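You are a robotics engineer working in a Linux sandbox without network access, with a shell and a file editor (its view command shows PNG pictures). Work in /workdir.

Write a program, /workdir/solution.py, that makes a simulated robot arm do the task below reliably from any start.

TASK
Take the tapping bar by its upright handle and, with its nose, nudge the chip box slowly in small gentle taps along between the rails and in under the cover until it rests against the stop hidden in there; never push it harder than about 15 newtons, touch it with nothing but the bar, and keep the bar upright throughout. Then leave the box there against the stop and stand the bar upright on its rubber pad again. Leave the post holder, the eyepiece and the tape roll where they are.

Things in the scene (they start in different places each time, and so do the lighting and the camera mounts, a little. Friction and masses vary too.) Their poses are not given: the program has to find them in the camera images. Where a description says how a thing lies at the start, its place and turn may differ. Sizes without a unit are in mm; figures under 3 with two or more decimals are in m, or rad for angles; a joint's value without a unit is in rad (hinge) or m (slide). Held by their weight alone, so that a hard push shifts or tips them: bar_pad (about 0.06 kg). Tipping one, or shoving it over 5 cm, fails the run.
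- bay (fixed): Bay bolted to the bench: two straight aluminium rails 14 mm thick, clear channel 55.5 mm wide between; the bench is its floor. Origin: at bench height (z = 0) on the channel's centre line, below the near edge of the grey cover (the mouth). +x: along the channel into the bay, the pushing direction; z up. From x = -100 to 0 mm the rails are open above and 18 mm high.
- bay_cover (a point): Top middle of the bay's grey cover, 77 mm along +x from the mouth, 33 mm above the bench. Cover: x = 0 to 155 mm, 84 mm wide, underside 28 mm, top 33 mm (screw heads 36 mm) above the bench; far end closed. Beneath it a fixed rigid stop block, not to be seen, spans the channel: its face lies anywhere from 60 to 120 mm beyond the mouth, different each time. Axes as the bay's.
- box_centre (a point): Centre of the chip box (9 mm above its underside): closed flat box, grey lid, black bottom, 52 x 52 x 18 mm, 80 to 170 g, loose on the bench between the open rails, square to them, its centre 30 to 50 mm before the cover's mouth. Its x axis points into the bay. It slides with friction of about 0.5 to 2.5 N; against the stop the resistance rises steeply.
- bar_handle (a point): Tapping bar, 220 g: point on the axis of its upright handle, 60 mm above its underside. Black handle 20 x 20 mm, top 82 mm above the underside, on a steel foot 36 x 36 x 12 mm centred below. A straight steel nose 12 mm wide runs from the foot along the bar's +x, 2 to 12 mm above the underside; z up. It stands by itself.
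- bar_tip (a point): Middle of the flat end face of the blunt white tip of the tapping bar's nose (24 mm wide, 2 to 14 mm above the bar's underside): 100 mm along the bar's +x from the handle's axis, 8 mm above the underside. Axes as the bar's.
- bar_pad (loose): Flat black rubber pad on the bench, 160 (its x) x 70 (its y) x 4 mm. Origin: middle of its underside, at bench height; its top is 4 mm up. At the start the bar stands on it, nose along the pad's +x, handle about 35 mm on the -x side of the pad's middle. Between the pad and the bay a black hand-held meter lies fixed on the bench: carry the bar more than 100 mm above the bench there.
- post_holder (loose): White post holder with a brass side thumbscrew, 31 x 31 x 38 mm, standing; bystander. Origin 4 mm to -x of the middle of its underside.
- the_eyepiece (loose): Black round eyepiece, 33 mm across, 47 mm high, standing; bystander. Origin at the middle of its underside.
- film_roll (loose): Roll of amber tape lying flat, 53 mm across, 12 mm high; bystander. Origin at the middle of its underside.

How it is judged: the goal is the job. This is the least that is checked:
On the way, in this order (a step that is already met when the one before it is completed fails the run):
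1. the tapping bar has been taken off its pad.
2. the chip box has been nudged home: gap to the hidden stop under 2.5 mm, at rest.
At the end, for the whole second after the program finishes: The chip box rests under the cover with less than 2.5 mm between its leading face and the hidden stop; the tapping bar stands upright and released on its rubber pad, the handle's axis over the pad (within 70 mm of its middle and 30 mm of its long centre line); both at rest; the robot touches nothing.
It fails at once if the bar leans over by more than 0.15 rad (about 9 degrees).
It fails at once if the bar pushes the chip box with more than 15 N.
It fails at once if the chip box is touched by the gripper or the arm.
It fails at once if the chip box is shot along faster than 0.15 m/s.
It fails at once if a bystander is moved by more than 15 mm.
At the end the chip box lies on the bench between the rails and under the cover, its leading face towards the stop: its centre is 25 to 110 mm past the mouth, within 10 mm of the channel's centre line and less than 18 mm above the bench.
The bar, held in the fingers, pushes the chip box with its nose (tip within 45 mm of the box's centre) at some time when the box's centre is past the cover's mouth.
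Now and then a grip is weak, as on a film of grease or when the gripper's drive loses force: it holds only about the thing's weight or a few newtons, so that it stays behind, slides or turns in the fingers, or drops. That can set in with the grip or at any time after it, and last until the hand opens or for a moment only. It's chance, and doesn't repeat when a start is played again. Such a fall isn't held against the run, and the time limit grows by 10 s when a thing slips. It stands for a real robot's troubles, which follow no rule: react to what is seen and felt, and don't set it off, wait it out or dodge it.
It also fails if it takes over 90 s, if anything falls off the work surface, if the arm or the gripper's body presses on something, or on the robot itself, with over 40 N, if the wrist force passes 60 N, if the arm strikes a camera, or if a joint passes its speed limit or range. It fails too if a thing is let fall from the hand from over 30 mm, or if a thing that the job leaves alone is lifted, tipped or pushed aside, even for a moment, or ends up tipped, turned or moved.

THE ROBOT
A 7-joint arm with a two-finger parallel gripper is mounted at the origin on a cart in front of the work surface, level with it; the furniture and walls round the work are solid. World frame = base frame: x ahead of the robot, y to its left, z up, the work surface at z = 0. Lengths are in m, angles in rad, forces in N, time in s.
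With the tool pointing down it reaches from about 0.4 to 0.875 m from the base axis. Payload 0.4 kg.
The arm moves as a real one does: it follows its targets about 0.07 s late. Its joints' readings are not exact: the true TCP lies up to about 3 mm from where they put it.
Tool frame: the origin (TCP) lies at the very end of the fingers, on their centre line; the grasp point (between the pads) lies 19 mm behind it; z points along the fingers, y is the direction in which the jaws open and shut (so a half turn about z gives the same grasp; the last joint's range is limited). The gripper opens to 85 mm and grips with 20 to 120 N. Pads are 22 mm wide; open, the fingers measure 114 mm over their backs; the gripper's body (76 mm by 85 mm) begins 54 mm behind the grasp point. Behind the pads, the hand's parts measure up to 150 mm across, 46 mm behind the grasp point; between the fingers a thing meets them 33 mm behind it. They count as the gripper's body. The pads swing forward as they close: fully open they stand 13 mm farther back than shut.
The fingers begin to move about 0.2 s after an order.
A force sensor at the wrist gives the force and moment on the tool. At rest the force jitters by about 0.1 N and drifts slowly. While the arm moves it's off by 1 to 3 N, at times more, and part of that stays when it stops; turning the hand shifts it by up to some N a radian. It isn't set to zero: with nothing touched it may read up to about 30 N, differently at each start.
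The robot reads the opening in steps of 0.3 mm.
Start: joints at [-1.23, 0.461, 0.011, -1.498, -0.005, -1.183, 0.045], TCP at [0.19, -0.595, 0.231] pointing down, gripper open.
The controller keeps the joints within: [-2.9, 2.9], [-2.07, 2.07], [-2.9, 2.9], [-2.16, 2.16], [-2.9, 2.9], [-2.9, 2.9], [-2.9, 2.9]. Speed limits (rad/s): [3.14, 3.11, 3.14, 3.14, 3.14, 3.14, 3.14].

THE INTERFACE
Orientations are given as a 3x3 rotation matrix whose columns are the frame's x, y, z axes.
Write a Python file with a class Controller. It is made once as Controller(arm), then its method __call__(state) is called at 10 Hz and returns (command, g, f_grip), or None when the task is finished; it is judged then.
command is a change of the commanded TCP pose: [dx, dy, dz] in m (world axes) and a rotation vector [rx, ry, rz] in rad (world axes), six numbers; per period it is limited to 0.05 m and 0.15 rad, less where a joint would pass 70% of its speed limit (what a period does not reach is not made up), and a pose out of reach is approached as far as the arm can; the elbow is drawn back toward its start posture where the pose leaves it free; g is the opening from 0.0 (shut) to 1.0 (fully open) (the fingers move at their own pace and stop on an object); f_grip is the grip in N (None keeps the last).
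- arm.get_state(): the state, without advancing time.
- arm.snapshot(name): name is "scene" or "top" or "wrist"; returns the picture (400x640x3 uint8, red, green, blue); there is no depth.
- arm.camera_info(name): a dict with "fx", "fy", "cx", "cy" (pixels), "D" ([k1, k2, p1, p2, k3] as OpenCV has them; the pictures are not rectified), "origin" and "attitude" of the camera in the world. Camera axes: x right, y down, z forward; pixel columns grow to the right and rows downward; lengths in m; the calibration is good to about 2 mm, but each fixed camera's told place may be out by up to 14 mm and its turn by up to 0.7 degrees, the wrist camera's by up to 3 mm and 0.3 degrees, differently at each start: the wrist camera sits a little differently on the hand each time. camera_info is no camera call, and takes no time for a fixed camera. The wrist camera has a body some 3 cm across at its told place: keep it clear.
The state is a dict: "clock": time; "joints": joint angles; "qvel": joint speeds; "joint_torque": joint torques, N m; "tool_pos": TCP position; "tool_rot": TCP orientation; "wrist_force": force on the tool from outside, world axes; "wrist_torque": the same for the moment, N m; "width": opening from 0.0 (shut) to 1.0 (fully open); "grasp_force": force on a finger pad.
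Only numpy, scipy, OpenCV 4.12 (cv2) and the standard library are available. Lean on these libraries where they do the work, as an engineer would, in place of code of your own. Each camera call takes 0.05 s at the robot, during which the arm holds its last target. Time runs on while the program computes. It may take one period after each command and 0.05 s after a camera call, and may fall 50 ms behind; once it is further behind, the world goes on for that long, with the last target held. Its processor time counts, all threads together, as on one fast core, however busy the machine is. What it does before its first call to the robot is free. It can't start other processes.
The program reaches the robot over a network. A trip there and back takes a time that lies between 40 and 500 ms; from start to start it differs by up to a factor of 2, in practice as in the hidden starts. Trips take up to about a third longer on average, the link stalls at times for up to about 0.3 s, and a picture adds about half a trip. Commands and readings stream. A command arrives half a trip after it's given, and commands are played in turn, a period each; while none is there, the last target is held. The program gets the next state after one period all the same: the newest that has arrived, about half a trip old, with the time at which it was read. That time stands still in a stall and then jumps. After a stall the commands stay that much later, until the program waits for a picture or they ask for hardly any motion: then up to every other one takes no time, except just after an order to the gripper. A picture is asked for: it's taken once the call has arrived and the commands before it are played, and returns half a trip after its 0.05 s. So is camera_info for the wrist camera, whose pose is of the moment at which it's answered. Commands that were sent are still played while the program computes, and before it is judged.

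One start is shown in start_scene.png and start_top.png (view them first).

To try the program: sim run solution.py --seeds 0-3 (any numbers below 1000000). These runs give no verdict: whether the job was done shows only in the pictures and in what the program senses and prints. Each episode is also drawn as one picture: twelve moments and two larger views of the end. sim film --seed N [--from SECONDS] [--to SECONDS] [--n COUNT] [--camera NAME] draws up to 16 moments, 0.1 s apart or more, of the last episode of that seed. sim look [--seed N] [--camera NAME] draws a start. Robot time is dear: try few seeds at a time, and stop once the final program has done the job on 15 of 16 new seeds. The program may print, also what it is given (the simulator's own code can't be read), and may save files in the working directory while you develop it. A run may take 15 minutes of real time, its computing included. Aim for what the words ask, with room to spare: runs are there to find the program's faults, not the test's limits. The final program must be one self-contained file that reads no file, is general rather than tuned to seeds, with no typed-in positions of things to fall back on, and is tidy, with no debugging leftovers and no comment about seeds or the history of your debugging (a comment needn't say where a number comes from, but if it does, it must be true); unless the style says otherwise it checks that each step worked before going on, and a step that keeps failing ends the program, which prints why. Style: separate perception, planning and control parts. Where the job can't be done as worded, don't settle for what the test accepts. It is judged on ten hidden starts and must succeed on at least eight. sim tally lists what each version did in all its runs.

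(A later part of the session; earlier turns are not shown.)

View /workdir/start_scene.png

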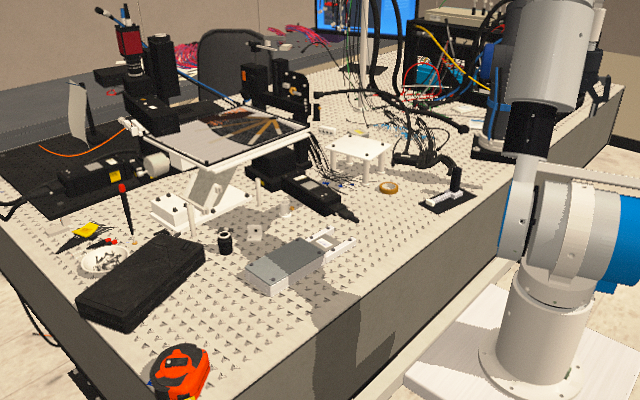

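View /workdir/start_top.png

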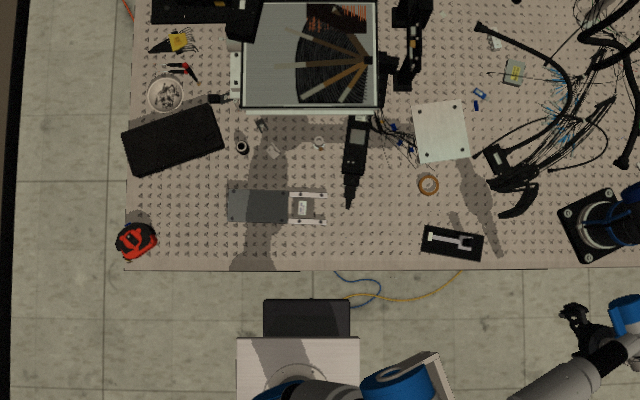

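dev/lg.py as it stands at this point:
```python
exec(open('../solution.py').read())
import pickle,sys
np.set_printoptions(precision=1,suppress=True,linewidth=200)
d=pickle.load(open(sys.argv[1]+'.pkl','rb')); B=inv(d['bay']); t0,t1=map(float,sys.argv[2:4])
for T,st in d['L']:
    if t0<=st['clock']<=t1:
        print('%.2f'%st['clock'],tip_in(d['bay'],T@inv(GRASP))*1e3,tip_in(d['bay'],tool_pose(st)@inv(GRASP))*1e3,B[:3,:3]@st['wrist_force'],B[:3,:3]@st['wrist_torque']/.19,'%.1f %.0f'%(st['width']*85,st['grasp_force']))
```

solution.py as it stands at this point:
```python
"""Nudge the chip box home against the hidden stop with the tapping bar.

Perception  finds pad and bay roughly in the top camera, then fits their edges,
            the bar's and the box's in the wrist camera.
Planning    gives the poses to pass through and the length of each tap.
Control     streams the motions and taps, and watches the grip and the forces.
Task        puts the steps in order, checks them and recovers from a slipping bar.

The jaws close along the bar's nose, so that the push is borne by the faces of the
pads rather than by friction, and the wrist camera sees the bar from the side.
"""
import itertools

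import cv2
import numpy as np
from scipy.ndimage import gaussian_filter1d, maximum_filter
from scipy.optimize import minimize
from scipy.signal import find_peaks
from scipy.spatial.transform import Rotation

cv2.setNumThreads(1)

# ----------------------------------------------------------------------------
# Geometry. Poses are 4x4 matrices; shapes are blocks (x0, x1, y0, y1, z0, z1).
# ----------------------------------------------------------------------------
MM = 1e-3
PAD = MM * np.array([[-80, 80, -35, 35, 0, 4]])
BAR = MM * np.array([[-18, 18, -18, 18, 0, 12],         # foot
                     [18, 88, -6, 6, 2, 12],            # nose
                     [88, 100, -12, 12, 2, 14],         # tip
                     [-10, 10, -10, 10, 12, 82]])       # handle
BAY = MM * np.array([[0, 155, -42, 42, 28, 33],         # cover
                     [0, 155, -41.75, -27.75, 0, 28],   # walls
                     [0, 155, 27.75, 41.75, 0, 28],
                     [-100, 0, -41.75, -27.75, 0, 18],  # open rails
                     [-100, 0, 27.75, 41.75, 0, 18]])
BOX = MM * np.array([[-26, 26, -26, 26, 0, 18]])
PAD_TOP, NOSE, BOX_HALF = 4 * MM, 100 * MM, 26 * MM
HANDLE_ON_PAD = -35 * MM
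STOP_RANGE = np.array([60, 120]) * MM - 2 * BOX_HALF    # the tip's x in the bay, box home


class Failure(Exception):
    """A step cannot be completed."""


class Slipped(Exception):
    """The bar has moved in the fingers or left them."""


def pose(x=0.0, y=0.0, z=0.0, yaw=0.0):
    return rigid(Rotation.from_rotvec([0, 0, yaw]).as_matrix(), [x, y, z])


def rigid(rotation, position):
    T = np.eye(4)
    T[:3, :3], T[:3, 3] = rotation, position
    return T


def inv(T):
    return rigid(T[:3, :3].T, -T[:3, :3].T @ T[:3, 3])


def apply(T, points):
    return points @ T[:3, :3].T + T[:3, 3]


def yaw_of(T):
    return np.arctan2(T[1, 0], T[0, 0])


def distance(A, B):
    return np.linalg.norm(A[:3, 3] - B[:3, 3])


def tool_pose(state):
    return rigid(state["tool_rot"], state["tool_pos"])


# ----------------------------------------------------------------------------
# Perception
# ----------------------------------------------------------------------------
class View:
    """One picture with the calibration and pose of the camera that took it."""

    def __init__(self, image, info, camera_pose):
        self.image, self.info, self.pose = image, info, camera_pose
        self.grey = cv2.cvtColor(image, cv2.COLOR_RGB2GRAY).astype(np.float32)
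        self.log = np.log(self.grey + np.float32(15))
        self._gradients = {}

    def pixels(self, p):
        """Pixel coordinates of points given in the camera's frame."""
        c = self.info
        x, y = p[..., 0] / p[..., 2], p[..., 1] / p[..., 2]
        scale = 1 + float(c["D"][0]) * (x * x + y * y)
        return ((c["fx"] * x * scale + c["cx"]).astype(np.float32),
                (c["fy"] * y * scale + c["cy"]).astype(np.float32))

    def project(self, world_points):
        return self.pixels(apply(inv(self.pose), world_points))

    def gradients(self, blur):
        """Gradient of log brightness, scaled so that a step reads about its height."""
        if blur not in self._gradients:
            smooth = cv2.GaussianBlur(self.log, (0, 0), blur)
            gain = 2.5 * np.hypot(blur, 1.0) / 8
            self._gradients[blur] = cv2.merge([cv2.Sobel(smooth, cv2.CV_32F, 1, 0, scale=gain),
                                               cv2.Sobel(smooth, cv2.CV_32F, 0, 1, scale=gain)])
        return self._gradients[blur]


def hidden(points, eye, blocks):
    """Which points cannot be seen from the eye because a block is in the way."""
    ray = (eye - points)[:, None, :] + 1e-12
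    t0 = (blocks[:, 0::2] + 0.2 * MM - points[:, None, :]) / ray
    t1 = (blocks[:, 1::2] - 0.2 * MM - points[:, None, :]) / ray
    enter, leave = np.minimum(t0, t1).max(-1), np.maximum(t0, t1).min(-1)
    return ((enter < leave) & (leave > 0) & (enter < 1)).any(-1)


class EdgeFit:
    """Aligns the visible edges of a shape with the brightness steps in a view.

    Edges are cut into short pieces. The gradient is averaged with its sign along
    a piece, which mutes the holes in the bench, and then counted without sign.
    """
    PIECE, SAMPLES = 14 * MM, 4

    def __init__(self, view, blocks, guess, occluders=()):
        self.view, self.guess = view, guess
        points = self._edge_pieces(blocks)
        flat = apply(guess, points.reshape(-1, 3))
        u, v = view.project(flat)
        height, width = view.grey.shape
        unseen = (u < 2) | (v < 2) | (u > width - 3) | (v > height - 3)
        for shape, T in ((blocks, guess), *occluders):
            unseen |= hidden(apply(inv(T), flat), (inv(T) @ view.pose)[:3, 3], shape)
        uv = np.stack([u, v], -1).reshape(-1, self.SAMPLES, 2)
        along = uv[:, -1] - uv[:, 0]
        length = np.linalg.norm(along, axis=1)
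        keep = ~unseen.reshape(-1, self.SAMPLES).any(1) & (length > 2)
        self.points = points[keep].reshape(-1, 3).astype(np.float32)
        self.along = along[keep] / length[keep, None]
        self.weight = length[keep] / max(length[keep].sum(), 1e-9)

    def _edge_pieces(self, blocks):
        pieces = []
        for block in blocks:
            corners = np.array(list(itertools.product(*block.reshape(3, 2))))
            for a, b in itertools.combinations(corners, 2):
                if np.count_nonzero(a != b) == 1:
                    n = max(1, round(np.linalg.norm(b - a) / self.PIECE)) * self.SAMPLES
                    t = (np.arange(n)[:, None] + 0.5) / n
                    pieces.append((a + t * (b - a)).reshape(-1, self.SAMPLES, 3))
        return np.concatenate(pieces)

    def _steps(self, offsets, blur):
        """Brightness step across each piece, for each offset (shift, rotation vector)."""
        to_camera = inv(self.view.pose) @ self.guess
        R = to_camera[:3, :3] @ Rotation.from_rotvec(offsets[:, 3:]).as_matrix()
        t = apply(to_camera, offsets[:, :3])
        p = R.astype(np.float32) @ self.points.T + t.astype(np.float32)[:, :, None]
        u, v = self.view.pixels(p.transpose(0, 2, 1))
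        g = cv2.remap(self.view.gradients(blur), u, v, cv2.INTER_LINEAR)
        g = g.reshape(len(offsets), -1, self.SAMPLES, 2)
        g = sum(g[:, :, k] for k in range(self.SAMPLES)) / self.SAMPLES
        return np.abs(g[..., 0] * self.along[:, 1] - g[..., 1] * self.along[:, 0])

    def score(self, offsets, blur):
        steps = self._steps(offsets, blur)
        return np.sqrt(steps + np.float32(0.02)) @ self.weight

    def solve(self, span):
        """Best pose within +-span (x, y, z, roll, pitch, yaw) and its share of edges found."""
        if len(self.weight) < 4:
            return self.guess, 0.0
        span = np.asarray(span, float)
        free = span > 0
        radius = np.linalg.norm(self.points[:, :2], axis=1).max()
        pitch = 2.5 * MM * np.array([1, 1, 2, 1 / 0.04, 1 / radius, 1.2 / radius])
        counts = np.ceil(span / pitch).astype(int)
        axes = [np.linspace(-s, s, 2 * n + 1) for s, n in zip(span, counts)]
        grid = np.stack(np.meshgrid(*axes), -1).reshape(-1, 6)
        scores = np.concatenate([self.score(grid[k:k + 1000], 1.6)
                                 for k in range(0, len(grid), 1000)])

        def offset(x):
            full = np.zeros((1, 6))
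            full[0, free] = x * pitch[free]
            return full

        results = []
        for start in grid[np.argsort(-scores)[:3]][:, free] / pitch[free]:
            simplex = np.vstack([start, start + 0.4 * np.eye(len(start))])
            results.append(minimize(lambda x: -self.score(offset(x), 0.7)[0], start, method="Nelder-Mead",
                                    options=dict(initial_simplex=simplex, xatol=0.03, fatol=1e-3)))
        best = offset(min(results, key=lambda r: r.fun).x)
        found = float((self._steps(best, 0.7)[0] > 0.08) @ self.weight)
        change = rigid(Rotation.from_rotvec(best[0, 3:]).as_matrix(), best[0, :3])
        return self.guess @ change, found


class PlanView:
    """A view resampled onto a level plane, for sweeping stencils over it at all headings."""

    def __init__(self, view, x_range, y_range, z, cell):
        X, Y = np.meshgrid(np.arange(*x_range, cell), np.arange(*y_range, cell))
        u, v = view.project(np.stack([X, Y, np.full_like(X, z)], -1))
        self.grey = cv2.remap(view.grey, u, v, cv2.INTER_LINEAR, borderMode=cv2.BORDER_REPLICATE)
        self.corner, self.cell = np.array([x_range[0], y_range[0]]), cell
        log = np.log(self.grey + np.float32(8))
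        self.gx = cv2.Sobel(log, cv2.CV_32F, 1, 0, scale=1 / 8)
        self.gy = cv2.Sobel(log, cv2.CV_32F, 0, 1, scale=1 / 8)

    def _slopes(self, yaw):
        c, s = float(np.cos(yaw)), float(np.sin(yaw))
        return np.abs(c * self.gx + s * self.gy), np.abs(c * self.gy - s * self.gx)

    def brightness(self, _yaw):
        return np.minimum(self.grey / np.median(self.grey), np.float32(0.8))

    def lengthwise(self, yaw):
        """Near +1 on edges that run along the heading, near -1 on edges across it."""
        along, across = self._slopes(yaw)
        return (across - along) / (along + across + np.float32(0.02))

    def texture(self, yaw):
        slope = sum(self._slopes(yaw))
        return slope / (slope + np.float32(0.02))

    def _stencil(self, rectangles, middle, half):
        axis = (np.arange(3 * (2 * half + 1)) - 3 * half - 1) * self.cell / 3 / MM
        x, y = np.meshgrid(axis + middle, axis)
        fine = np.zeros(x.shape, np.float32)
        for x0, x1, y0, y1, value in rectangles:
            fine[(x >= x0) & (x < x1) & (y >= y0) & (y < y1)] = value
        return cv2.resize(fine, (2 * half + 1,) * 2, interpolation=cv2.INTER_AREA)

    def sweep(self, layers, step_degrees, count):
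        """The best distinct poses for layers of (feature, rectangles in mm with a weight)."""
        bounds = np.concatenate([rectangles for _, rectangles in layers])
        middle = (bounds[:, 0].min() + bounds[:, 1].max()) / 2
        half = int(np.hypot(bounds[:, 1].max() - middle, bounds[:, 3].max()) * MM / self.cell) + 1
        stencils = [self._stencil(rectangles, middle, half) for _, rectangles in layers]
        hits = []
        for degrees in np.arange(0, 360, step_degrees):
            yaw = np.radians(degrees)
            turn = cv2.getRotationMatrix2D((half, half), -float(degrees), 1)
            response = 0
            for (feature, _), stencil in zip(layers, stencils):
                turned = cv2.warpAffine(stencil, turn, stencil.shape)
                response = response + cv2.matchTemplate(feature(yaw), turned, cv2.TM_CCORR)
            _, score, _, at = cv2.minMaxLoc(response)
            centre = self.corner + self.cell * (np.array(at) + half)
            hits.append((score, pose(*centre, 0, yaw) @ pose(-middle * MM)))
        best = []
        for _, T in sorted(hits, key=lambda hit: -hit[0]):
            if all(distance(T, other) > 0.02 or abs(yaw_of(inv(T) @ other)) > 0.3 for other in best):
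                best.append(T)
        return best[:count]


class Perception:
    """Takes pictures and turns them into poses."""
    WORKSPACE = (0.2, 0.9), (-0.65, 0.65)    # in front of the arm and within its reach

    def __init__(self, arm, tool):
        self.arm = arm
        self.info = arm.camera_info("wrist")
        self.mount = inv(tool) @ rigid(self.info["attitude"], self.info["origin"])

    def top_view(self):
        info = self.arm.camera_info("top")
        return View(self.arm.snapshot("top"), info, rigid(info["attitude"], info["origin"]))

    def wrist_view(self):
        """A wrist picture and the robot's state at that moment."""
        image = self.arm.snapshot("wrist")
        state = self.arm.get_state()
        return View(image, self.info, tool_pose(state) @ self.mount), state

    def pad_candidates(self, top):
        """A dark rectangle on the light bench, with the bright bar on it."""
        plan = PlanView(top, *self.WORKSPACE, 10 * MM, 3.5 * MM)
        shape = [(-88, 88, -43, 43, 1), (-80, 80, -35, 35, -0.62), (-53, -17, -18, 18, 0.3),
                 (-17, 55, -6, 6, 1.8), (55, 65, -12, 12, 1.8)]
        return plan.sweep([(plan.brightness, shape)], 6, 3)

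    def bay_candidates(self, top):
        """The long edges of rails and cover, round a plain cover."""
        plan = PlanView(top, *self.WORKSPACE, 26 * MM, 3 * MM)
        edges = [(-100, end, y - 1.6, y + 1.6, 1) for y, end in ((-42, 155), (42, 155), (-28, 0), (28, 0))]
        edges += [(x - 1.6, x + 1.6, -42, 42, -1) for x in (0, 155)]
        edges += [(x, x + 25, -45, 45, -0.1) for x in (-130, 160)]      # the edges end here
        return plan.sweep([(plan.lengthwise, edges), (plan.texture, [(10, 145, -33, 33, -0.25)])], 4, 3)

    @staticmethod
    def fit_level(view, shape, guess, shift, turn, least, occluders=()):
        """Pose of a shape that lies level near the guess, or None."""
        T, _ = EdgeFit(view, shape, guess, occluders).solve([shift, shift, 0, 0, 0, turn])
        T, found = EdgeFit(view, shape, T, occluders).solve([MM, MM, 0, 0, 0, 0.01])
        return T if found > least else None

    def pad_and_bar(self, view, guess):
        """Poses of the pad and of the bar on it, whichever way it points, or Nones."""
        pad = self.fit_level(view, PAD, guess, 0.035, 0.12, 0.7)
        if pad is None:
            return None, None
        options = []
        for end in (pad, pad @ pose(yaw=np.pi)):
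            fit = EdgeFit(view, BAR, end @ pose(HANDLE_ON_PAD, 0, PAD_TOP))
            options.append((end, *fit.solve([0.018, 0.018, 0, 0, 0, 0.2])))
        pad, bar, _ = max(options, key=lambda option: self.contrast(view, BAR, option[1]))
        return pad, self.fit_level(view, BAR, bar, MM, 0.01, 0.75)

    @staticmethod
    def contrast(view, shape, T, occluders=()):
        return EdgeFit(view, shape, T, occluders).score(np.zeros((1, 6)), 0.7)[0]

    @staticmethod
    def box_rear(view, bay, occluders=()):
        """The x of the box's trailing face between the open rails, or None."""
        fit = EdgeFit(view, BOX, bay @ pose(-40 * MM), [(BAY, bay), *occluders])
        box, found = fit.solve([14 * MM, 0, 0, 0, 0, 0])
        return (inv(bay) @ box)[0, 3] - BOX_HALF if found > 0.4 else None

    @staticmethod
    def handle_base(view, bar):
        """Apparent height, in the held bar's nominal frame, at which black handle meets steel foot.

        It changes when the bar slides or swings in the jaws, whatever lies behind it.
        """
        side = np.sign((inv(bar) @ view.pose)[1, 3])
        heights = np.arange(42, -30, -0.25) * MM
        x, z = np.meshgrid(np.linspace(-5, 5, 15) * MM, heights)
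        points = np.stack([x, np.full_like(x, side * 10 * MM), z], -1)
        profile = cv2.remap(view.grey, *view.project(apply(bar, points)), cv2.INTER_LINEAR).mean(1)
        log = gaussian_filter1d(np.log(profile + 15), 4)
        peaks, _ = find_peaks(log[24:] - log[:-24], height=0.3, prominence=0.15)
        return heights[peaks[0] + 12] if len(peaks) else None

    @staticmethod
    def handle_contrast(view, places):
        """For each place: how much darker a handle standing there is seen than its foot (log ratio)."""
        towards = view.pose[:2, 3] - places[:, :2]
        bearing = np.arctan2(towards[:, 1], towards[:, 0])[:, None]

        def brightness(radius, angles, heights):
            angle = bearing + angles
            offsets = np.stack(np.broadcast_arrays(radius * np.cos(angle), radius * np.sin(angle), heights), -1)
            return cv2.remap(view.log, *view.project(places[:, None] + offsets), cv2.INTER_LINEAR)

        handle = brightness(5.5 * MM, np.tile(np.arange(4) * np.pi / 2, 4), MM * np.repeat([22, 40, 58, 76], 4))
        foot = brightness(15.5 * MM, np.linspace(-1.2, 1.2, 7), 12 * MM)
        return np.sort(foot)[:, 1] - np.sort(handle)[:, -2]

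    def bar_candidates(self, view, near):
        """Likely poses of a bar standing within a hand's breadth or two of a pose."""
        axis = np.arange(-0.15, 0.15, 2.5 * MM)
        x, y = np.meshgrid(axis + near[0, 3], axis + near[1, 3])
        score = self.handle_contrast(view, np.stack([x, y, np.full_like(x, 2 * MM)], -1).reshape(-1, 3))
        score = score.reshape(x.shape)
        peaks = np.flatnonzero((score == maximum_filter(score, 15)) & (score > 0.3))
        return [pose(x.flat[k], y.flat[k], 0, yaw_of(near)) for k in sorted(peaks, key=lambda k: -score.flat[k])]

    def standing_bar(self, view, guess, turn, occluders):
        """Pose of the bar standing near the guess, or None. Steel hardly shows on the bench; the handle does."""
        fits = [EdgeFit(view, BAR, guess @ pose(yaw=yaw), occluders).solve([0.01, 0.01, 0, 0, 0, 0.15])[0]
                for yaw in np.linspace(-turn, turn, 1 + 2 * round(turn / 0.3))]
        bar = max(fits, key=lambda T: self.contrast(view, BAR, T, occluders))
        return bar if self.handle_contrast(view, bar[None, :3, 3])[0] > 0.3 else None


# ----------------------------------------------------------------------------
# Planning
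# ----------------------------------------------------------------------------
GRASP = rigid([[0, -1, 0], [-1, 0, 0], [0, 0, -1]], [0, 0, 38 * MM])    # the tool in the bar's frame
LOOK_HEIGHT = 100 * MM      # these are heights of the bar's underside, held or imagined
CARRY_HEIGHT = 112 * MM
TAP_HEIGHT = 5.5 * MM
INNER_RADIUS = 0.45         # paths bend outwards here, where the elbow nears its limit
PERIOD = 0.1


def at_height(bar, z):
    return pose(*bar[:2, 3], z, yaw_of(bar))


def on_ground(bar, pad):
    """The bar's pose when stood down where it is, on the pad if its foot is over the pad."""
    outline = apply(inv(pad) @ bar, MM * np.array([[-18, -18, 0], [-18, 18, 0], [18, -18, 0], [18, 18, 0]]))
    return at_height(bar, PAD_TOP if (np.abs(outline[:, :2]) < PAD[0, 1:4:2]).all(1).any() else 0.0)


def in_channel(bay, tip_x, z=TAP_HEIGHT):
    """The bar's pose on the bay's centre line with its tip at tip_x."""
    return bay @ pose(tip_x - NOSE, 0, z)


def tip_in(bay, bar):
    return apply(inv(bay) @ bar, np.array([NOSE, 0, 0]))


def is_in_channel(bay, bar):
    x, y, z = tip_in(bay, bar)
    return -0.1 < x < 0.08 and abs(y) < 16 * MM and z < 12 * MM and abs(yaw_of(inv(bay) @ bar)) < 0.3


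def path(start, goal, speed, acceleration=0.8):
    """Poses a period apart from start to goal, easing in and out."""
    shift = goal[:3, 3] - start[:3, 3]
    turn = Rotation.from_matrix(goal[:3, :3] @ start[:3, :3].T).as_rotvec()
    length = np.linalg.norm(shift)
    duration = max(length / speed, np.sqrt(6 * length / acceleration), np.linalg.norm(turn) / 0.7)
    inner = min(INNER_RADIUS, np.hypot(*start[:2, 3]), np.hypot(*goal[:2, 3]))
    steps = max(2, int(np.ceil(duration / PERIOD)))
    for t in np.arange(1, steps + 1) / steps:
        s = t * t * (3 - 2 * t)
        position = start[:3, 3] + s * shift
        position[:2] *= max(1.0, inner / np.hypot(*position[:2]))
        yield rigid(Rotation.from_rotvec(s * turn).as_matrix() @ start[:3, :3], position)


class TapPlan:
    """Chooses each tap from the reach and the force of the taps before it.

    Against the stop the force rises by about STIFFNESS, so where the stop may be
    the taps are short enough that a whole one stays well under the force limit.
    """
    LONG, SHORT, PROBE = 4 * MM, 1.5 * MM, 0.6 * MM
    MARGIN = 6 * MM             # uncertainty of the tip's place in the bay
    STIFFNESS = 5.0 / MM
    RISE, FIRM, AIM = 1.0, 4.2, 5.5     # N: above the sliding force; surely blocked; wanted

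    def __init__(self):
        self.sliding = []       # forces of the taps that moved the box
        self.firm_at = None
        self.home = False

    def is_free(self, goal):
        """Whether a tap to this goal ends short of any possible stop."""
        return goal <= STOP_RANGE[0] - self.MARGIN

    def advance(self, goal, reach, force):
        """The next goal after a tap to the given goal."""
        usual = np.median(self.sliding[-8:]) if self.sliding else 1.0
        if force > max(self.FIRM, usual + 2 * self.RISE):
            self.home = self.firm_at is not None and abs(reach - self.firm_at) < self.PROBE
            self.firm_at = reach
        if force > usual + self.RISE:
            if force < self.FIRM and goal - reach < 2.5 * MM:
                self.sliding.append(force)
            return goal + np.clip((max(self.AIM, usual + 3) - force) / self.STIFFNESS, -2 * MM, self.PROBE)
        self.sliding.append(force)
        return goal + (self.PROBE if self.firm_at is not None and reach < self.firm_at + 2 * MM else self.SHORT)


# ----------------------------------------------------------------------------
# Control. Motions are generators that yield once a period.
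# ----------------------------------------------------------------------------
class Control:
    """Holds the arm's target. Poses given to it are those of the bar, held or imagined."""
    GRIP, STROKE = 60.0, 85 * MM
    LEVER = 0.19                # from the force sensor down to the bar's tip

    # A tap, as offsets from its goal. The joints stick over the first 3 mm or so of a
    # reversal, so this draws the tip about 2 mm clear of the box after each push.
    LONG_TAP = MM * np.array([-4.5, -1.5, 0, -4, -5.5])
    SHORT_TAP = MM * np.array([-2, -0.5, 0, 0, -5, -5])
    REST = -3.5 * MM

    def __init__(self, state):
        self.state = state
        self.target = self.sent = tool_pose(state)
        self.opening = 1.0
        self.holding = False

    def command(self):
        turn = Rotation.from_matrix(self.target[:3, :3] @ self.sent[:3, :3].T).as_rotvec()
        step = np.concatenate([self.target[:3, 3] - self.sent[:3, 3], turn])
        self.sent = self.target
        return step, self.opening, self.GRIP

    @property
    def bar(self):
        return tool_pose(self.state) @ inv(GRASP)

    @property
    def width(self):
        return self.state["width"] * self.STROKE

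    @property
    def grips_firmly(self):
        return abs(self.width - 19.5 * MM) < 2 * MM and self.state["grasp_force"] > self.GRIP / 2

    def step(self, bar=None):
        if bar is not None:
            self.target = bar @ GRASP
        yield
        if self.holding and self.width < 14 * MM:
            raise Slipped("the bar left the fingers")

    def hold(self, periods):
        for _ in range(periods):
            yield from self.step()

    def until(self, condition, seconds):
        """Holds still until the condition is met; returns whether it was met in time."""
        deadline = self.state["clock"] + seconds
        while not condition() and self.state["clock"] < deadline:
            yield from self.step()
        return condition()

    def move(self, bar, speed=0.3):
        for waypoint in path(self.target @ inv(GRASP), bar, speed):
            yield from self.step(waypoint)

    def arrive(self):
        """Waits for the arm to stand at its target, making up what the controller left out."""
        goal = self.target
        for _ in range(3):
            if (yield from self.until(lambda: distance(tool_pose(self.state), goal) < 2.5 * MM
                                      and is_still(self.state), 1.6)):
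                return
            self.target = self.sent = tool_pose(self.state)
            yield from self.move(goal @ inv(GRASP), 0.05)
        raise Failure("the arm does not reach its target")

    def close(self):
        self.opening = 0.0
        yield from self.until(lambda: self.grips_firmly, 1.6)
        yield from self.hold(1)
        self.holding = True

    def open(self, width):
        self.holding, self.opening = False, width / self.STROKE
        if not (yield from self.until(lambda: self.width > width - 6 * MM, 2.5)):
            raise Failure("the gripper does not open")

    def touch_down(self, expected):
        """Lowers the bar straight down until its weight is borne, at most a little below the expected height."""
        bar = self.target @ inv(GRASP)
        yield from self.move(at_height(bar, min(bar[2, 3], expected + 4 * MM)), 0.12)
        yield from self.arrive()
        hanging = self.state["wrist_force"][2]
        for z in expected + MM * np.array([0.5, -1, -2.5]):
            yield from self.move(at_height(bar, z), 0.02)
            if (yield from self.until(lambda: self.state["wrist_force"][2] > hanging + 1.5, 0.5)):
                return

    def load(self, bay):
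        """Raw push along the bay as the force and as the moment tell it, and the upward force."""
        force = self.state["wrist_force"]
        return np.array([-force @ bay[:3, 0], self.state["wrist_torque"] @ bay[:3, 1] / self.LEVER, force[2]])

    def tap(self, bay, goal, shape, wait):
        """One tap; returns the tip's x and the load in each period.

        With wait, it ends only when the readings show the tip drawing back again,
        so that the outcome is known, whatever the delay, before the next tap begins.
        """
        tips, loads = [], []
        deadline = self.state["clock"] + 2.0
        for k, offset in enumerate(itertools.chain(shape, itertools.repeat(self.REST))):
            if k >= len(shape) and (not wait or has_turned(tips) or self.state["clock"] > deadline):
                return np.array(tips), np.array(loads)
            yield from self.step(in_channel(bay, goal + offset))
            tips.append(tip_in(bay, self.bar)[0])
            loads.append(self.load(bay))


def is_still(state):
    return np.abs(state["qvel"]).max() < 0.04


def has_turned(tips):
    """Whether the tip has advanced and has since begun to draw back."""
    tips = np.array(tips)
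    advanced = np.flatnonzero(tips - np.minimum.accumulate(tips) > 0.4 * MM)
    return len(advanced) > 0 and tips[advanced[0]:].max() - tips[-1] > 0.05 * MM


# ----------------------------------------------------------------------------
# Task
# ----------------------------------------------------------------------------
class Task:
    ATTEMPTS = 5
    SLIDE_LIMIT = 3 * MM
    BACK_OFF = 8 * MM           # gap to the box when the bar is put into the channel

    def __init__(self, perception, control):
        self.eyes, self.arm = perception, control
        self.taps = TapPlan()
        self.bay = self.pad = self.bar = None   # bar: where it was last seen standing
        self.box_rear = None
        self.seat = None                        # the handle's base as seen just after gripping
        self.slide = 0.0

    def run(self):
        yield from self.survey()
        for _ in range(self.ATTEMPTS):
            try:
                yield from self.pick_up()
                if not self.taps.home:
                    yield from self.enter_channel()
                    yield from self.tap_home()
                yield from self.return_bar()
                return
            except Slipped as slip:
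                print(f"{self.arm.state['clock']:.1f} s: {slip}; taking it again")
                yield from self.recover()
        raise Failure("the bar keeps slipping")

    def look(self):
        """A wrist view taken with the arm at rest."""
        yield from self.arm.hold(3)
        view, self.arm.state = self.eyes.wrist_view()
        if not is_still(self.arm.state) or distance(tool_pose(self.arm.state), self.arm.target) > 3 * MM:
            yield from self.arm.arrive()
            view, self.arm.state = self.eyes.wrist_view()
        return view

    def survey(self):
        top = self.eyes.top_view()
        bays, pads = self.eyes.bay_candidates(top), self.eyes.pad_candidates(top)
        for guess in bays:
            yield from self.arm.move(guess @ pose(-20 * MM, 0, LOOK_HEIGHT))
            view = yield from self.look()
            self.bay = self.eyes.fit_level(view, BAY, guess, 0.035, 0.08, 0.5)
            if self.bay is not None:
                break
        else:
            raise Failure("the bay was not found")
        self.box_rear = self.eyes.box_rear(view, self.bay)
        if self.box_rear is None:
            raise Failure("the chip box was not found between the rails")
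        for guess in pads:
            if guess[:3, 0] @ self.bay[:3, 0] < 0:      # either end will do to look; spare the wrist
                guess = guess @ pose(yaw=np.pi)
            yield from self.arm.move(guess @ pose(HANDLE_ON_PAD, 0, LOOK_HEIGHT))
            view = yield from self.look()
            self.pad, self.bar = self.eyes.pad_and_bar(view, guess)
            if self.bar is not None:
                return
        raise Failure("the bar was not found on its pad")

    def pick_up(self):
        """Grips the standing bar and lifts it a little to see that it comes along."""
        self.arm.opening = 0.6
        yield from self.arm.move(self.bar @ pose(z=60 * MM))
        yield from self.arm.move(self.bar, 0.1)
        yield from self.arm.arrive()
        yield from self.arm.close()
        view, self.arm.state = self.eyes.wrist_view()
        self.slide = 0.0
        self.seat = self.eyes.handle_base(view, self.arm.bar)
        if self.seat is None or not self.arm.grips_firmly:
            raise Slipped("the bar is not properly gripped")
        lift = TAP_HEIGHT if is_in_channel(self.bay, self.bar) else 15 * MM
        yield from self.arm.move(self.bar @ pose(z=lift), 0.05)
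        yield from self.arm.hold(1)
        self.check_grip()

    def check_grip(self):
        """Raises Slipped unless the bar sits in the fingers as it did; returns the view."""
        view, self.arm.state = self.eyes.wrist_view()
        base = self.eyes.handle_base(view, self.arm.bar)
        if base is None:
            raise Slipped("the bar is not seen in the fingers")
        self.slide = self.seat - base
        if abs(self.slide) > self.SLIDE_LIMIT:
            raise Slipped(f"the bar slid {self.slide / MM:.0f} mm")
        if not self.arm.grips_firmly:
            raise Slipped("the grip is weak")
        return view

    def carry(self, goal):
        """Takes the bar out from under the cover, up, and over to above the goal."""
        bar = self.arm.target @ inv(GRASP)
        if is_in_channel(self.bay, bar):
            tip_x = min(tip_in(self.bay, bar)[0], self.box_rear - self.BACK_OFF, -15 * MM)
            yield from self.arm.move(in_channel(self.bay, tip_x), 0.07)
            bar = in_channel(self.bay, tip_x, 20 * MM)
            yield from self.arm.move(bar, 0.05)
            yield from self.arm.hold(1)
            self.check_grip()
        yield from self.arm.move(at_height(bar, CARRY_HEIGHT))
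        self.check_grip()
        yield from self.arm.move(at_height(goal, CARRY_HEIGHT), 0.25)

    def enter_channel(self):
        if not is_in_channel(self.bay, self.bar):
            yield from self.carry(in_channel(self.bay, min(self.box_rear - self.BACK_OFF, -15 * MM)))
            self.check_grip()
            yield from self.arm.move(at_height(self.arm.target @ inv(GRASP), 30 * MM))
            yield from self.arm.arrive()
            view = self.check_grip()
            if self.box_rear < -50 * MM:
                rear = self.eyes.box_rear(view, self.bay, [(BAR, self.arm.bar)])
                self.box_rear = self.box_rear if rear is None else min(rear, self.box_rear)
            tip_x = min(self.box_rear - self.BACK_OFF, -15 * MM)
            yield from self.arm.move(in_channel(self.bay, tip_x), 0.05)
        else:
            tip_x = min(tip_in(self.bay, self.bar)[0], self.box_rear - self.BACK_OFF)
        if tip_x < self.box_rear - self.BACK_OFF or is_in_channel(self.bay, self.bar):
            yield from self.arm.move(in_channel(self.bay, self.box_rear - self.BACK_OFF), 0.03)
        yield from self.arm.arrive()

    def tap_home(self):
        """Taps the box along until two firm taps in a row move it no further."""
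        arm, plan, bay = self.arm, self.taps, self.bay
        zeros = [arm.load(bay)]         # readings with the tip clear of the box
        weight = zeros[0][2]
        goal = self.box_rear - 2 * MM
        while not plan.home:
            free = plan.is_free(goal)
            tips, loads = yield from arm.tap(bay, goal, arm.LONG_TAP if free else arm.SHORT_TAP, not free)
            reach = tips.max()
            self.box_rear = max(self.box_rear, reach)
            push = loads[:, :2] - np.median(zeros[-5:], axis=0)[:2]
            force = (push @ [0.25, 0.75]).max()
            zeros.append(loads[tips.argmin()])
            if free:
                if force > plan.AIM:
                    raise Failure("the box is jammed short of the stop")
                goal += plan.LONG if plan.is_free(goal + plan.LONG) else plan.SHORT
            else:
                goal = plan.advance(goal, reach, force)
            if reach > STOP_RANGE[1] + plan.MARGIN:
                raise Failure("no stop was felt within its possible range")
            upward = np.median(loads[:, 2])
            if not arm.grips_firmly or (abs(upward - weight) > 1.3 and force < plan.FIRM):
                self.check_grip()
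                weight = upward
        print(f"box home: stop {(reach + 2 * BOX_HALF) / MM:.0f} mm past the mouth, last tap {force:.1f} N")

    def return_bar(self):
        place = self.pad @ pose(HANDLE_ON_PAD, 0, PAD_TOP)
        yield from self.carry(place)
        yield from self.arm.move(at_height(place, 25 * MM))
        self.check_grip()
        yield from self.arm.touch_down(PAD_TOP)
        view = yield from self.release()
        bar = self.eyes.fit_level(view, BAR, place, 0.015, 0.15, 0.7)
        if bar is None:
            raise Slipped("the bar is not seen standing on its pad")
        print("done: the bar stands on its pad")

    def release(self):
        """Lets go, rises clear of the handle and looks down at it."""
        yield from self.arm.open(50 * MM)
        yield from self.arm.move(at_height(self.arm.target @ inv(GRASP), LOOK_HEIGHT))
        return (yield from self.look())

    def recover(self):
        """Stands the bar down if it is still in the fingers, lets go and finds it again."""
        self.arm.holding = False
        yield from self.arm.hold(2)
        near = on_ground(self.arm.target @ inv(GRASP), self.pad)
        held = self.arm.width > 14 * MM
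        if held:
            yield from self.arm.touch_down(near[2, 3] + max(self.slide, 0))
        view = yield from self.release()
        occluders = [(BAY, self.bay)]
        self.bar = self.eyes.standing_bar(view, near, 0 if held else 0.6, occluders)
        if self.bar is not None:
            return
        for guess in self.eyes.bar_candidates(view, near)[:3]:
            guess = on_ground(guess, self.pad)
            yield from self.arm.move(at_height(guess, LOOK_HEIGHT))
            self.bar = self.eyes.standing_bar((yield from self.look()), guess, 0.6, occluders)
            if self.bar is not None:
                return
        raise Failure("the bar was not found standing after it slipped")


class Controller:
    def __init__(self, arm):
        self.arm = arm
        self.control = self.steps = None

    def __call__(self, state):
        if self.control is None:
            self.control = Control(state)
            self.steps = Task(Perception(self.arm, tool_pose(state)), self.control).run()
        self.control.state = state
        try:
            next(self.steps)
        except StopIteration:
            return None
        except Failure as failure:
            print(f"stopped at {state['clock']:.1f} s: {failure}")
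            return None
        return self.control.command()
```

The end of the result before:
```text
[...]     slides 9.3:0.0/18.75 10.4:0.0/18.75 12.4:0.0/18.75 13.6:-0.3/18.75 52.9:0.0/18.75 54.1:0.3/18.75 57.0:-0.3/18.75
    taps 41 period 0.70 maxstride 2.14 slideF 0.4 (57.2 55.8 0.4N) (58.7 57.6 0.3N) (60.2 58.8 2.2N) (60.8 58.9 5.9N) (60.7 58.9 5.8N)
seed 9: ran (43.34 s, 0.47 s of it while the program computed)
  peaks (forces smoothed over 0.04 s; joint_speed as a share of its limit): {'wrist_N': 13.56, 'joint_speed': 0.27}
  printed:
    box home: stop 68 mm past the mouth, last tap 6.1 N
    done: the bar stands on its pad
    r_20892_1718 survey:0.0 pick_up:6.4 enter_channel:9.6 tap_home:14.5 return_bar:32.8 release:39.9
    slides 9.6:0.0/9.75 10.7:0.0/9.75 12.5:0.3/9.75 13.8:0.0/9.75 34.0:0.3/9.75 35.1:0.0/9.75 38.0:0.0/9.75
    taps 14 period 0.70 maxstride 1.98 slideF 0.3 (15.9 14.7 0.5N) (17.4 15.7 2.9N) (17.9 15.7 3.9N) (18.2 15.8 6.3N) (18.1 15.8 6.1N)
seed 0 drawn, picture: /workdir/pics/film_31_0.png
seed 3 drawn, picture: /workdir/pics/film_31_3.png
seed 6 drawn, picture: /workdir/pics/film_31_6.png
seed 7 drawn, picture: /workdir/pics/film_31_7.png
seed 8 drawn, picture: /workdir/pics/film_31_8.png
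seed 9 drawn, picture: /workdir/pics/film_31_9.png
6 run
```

```bash
cd /workdir/dev; cat > st.py <<'E'
exec(open('../solution.py').read())
import glob,pickle,sys
np.set_printoptions(precision=1,suppress=True,linewidth=220)
for f in sorted(sum([glob.glob(a) for a in sys.argv[1:]],[])):
    d=pickle.load(open(f,'rb'))
    if 'taps' not in d: continue
    ev={n:c for c,n in d['ev']}; B=d['bay']
    t=np.array([s['clock'] for _,s in d['L']]); F=np.array([s['wrist_force'] for _,s in d['L']]); M=np.array([s['wrist_torque'] for _,s in d['L']])
    m=(t>ev['tap_home'])&(t<ev['return_bar']+1); p=M[m]@B[:3,1]/.19; q=-F[m]@B[:3,0]
    a=np.array(d['taps']); m2=(t>ev['release']-3)&(t<ev['release']+1); m3=(t>ev['pick_up'])&(t<ev['enter_channel'])
    print(f,'push %.1f/%.1f'%(p.max()-p[0],q.max()-q[0]),'touch %.1f'%(F[m2,2].max()-F[m2,2][0]),'grasp %.1f'%(F[m3,2].max()-F[m3,2][0]),'gaps',(np.diff(t[m])>.17).sum(), 'minGF',min(s['grasp_force'] for _,s in d['L'] if ev['enter_channel']<s['clock']<ev['release']))
    if len(sys.argv)<4: print('   lag',a[:,1]-a[:,2])
E
python3 st.py 'r_208*'; python3 lg.py r_20852_1677 50 56.5
```

```text
r_20833_1678.pkl push 5.9/6.4 touch 12.6 grasp 0.6 gaps 1 minGF 61.11721158027649
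   lag [2.1 1.5 1.6 1.6 1.5 1.8 1.2 1.4 2.2 2.5 2.5]
r_20849_1680.pkl push 6.4/6.0 touch 12.3 grasp 1.6 gaps 8 minGF 59.85109984874725
   lag [1.6 1.1 1.2 1.1 1.3 1.2 1.1 1.1 1.  1.6 1.9 1.6 1.1 1.2 1.1 1.2 1.2 1.2 1.6 1.3 1.4 1.4 1.5 1.  1.2 1.2 1.2 1.3 1.5 1.2 1.5 1.5 1.2 1.2 1.3 1.4 1.4 1.3 1.3 1.3 0.9 1.4 1.3 2.3 2.4]
r_20851_1679.pkl push 7.0/7.1 touch 13.9 grasp 6.3 gaps 1 minGF 59.44998621940613
   lag [1.8 1.2 1.2 1.4 1.2 1.4 1.4 1.3 1.3 1.2 1.3 1.2 1.3 1.4 1.5 1.6 1.6 1.6 1.8 1.2 1.2 1.4 1.4 1.6 1.1 1.2 1.4 1.6 1.5 1.3 1.3 1.4 1.5 1.4 1.4 1.5 1.6 1.2 1.5 1.5 2.7 2.6]
r_20852_1677.pkl push 7.1/6.6 touch 3.1 grasp 2.3 gaps 11 minGF 60.324368476867676
   lag [3.1 2.3 3.1 2.5 2.2 2.3 3.3 3.  2.4 3.2 2.2 2.5 3.4 2.8 2.7 3.3 2.4 2.6 2.9 3.  2.6 3.3 2.7 3.1 2.6 2.9 2.7 3.1 2.5 3.  2.7 2.7 2.4 2.8 2.4 3.6 2.6 3.1 4.4 4.1]
r_20892_1710.pkl push 6.0/6.0 touch 17.9 grasp 4.1 gaps 4 minGF 60.8852756023407
   lag [1.5 0.9 1.  0.9 1.2 1.  1.3 1.  0.9 1.4 1.4 1.2 1.2 1.1 1.1 1.1 1.1 1.1 1.1 1.1 1.1 1.1 1.1 1.1 1.2 1.7 1.2 1.2 1.2 1.5 1.2 1.2 1.2 1.2 1.3 1.2 1.4 1.1 1.3 1.8 1.8]
r_20892_1718.pkl push 6.4/6.2 touch 15.4 grasp 2.1 gaps 3 minGF 58.99701118469238
   lag [1.2 1.5 1.  1.6 1.6 1.2 1.3 1.3 1.1 1.2 1.7 2.2 2.5 2.3]
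50.02 [51.4  0.   5.5] [48.4  0.6  6.1] [ 4.9 -0.9 -9.8] [-0.  -0.2  0. ] 19.2 60
50.10 [52.9  0.   5.5] [48.1  0.4  6.1] [ 4.6 -0.9 -9.9] [ 0.1 -0.2  0. ] 19.2 60
50.23 [53.4  0.   5.5] [48.1  0.1  6.1] [ 4.8 -0.7 -9.7] [ 0.1 -0.4  0. ] 19.2 60
50.33 [53.4  0.   5.5] [48.4 -0.1  6.1] [ 4.5 -0.5 -9.9] [-0.  -0.3  0.1] 19.2 60
50.42 [48.4  0.   5.5] [49.5  0.2  6.2] [  4.1  -0.3 -10. ] [ 0.1 -0.   0. ] 19.2 60
50.52 [48.4  0.   5.5] [50.6 -0.   6.6] [  4.2  -0.2 -10.4] [ 0.1 -0.   0.1] 19.2 60
50.62 [49.9  0.   5.5] [51.  -0.1  6.7] [ 4.3 -0.2 -9.9] [ 0.1 -0.1  0. ] 19.2 60
50.73 [52.9  0.   5.5] [50.2  0.1  6.7] [ 4.5 -0.5 -9.6] [-0.  -0.3  0. ] 19.2 60
50.73 [54.4  0.   5.5] [50.1  0.   6.7] [ 4.6 -0.6 -9.5] [ 0.  -0.2  0. ] 19.2 60
50.92 [54.9  0.   5.5] [49.9 -0.2  6.7] [ 4.3 -0.4 -9.9] [ 0.1 -0.3  0. ] 19.2 60
51.02 [54.9  0.   5.5] [49.9 -0.6  6.7] [ 4.4 -0.6 -9.9] [ 0.1 -0.3  0. ] 19.2 60
51.12 [49.9  0.   5.5] [50.3 -0.7  6.7] [ 4.1 -0.3 -9.6] [ 0.  -0.2  0. ] 19.2 60
51.22 [49.9  0.   5.5] [51.1 -0.2  6.4] [ 4.5 -1.1 -9.8] [-0.  -0.2 -0. ] 19.2 60
51.33 [51.4  0.   5.5] [51.3  0.5  6.1] [ 4.7 -0.6 -9.6] [-0.1 -0.3 -0. ] 19.2 60
51.42 [54.4  0.   5.5] [50.6  0.6  6.1] [ 4.6 -0.7 -9.8] [-0.1 -0.3  0. ] 19.2 60
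51.53 [55.9  0.   5.5] [50.5  0.6  6.1] [  4.5  -0.5 -10. ] [ 0.  -0.3  0. ] 19.2 60
51.62 [56.4  0.   5.5] [50.5  0.3  6.1] [ 4.6 -0.7 -9.8] [ 0.  -0.4  0.1] 19.2 60
51.73 [56.4  0.   5.5] [51.2  0.3  6.1] [ 4.3 -0.3 -9.7] [ 0.  -0.3  0. ] 19.2 60
51.83 [51.4  0.   5.5] [52.6  0.1  6.5] [ 4.3 -0.8 -9.7] [ 0.1 -0.1  0. ] 19.2 60
51.92 [51.4  0.   5.5] [53.6 -0.1  6.5] [  4.4  -0.2 -10.2] [ 0.1 -0.1  0. ] 19.2 60
52.02 [52.9  0.   5.5] [53.8 -0.   6.4] [ 4.2 -0.5 -9.7] [ 0.1 -0.3  0. ] 19.2 60
52.12 [55.9  0.   5.5] [52.9  0.1  6.4] [  4.3  -0.2 -10.1] [ 0.1 -0.2  0. ] 19.2 60
52.23 [57.4  0.   5.5] [52.7 -0.2  6.4] [  4.9  -0.4 -10.2] [ 0.1 -0.3  0. ] 19.2 60
52.32 [57.9  0.   5.5] [52.7 -0.4  6.4] [  4.3  -0.4 -10. ] [ 0.1 -0.4  0.1] 19.2 60
52.42 [57.9  0.   5.5] [53.2 -0.7  6.4] [ 4.1 -0.5 -9.6] [ 0.1 -0.3  0.1] 19.2 60
52.50 [52.9  0.   5.5] [53.9 -0.3  6.4] [ 4.  -0.9 -9.8] [-0.1  0.1  0. ] 19.2 60
52.61 [52.9  0.   5.5] [54.6  0.3  6.4] [ 4.2 -0.8 -9.8] [-0. -0.  0.] 19.2 60
52.73 [54.4  0.   5.5] [54.8  0.5  6.4] [  4.2  -0.8 -10.1] [-0.2  0.4 -0.1] 19.2 60
52.83 [57.4  0.   5.5] [53.9  0.5  6.4] [ 4.1 -1.  -9.9] [ 0.  -0.2  0. ] 19.2 60
52.93 [58.9  0.   5.5] [53.8  0.3  6.4] [ 4.3 -0.6 -9.8] [ 0.  -0.2  0. ] 19.2 60
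53.02 [59.4  0.   5.5] [53.8  0.1  6.4] [ 4.6 -0.5 -9.8] [ 0.1 -0.4  0. ] 19.2 60
53.12 [59.4  0.   5.5] [54.3 -0.2  6.4] [ 4.5 -0.5 -9.7] [ 0.  -0.3  0. ] 19.2 60
53.23 [54.4  0.   5.5] [55.  -0.   6.1] [-1.4 -1.9 -8.5] [-1.   5.6 -0.4] 19.2 61
53.33 [54.4  0.   5.5] [55.   0.3  5.8] [-2.3 -1.6 -8.1] [-1.2  6.9 -0.4] 19.2 61
53.42 [55.9  0.   5.5] [55.   0.4  5.8] [-1.9 -1.7 -8.2] [-1.5  6.6 -0.6] 19.2 61
53.53 [57.1  0.   5.5] [54.7  0.4  5.8] [  4.4  -0.8 -10.1] [ 0.  -0.4  0.1] 19.2 60
53.63 [58.6  0.   5.5] [54.7  0.3  5.8] [ 4.6 -0.6 -9.7] [ 0.1 -0.3  0. ] 19.2 60
53.73 [59.1  0.   5.5] [54.7  0.2  5.8] [ 4.6 -0.7 -9.7] [ 0.1 -0.3  0.1] 19.2 60
53.83 [59.1  0.   5.5] [54.7 -0.1  5.8] [  4.2  -0.6 -10. ] [ 0.1 -0.3  0. ] 19.2 60
53.92 [54.1  0.   5.5] [54.9 -0.1  5.8] [ 1.  -1.4 -8.9] [-0.7  3.4 -0.2] 19.2 60
54.02 [54.1  0.   5.5] [55.   0.1  5.8] [-2.  -1.8 -8.5] [-1.5  6.6 -0.6] 19.2 61
54.13 [55.6  0.   5.5] [55.   0.2  5.8] [-2.  -2.6 -8.7] [-2.2  6.5 -0.9] 19.2 61
54.23 [55.6  0.   5.5] [54.7  0.3  5.8] [ 4.4 -0.7 -9.6] [ 0.  -0.3  0. ] 19.2 60
54.32 [55.6  0.   5.5] [54.7  0.3  5.8] [ 4.6 -0.6 -9.7] [ 0.1 -0.4  0. ] 19.2 60
54.43 [55.6  0.   5.5] [54.7  0.2  5.8] [ 4.8 -0.5 -9.6] [ 0.  -0.4  0. ] 19.2 60
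54.52 [55.6  0.   5.5] [54.7  0.2  5.8] [ 4.6 -0.5 -9.7] [ 0.1 -0.4  0. ] 19.2 60
54.62 [55.6  0.   5.5] [54.7  0.2  5.8] [ 4.4 -0.4 -9.7] [ 0.1 -0.3  0. ] 19.2 60
54.73 [55.6  0.   5.5] [54.7  0.1  5.8] [ 4.7 -0.5 -9.8] [ 0.1 -0.3  0.1] 19.2 60
54.83 [55.6  0.   5.5] [54.7  0.1  5.8] [ 4.6 -0.9 -9.6] [-0.1 -0.4  0. ] 19.2 60
54.92 [55.6  0.   5.5] [54.5  0.5  5.6] [  4.6  -0.5 -10. ] [ 0.1 -0.3  0.1] 19.2 60
55.02 [55.6  0.   5.5] [54.5  0.6  5.7] [ 4.5 -0.2 -9.8] [ 0.1 -0.3  0. ] 19.2 60
55.11 [55.6  0.   5.5] [54.6  0.5  6.1] [ 4.3 -0.7 -9.7] [ 0.1 -0.4  0. ] 19.2 60
55.22 [55.6  0.   5.5] [54.4  0.2  6.3] [  4.6  -0.6 -10.2] [ 0.1 -0.3  0. ] 19.2 60
55.32 [55.6  0.   5.5] [54.3  0.   6.4] [ 4.5 -0.6 -9.8] [ 0.  -0.4  0. ] 19.2 60
55.42 [55.6  0.   5.5] [54.3 -0.   6.4] [ 4.7 -0.5 -9.9] [ 0.1 -0.4  0. ] 19.2 60
55.52 [55.6  0.   5.5] [54.3 -0.   6.4] [ 4.7 -0.4 -9.9] [ 0.1 -0.4  0. ] 19.2 60
55.63 [54.   0.   5.5] [54.3 -0.   6.4] [ 4.6 -0.5 -9.8] [ 0.  -0.4  0. ] 19.2 60
55.73 [49.5  0.   5.5] [54.3 -0.   6.4] [ 4.6 -0.7 -9.9] [ 0.1 -0.4  0.1] 19.2 60
55.83 [42.7  0.   5.5] [54.   0.   6.3] [  5.2  -0.7 -10. ] [ 0.  -0.5  0. ] 19.2 60
55.92 [34.4  0.   5.5] [52.1  0.4  6.1] [  4.7  -0.6 -10.3] [ 0.  -0.5  0. ] 19.2 60
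56.02 [25.1  0.   5.5] [48.3  0.7  6.1] [ 5.1 -0.8 -9.6] [ 0.  -0.6  0. ] 19.2 60
56.12 [15.5  0.   5.5] [40.6  0.7  6.2] [  5.1  -0.2 -10.1] [ 0.1 -0.5  0.1] 19.2 60
56.23 [6.2 0.  5.5] [30.6  0.3  6.3] [  4.4  -1.  -11. ] [ 0.  -0.4  0.1] 19.2 60
56.33 [-2.1  0.   5.5] [21.7  0.1  6.4] [  4.8  -1.1 -10.9] [ 0.1 -0.4  0. ] 19.2 60
56.42 [-8.8  0.   5.5] [12.  -0.   6.4] [  4.1  -1.2 -10. ] [ 0.  -0.3  0. ] 19.2 60
```

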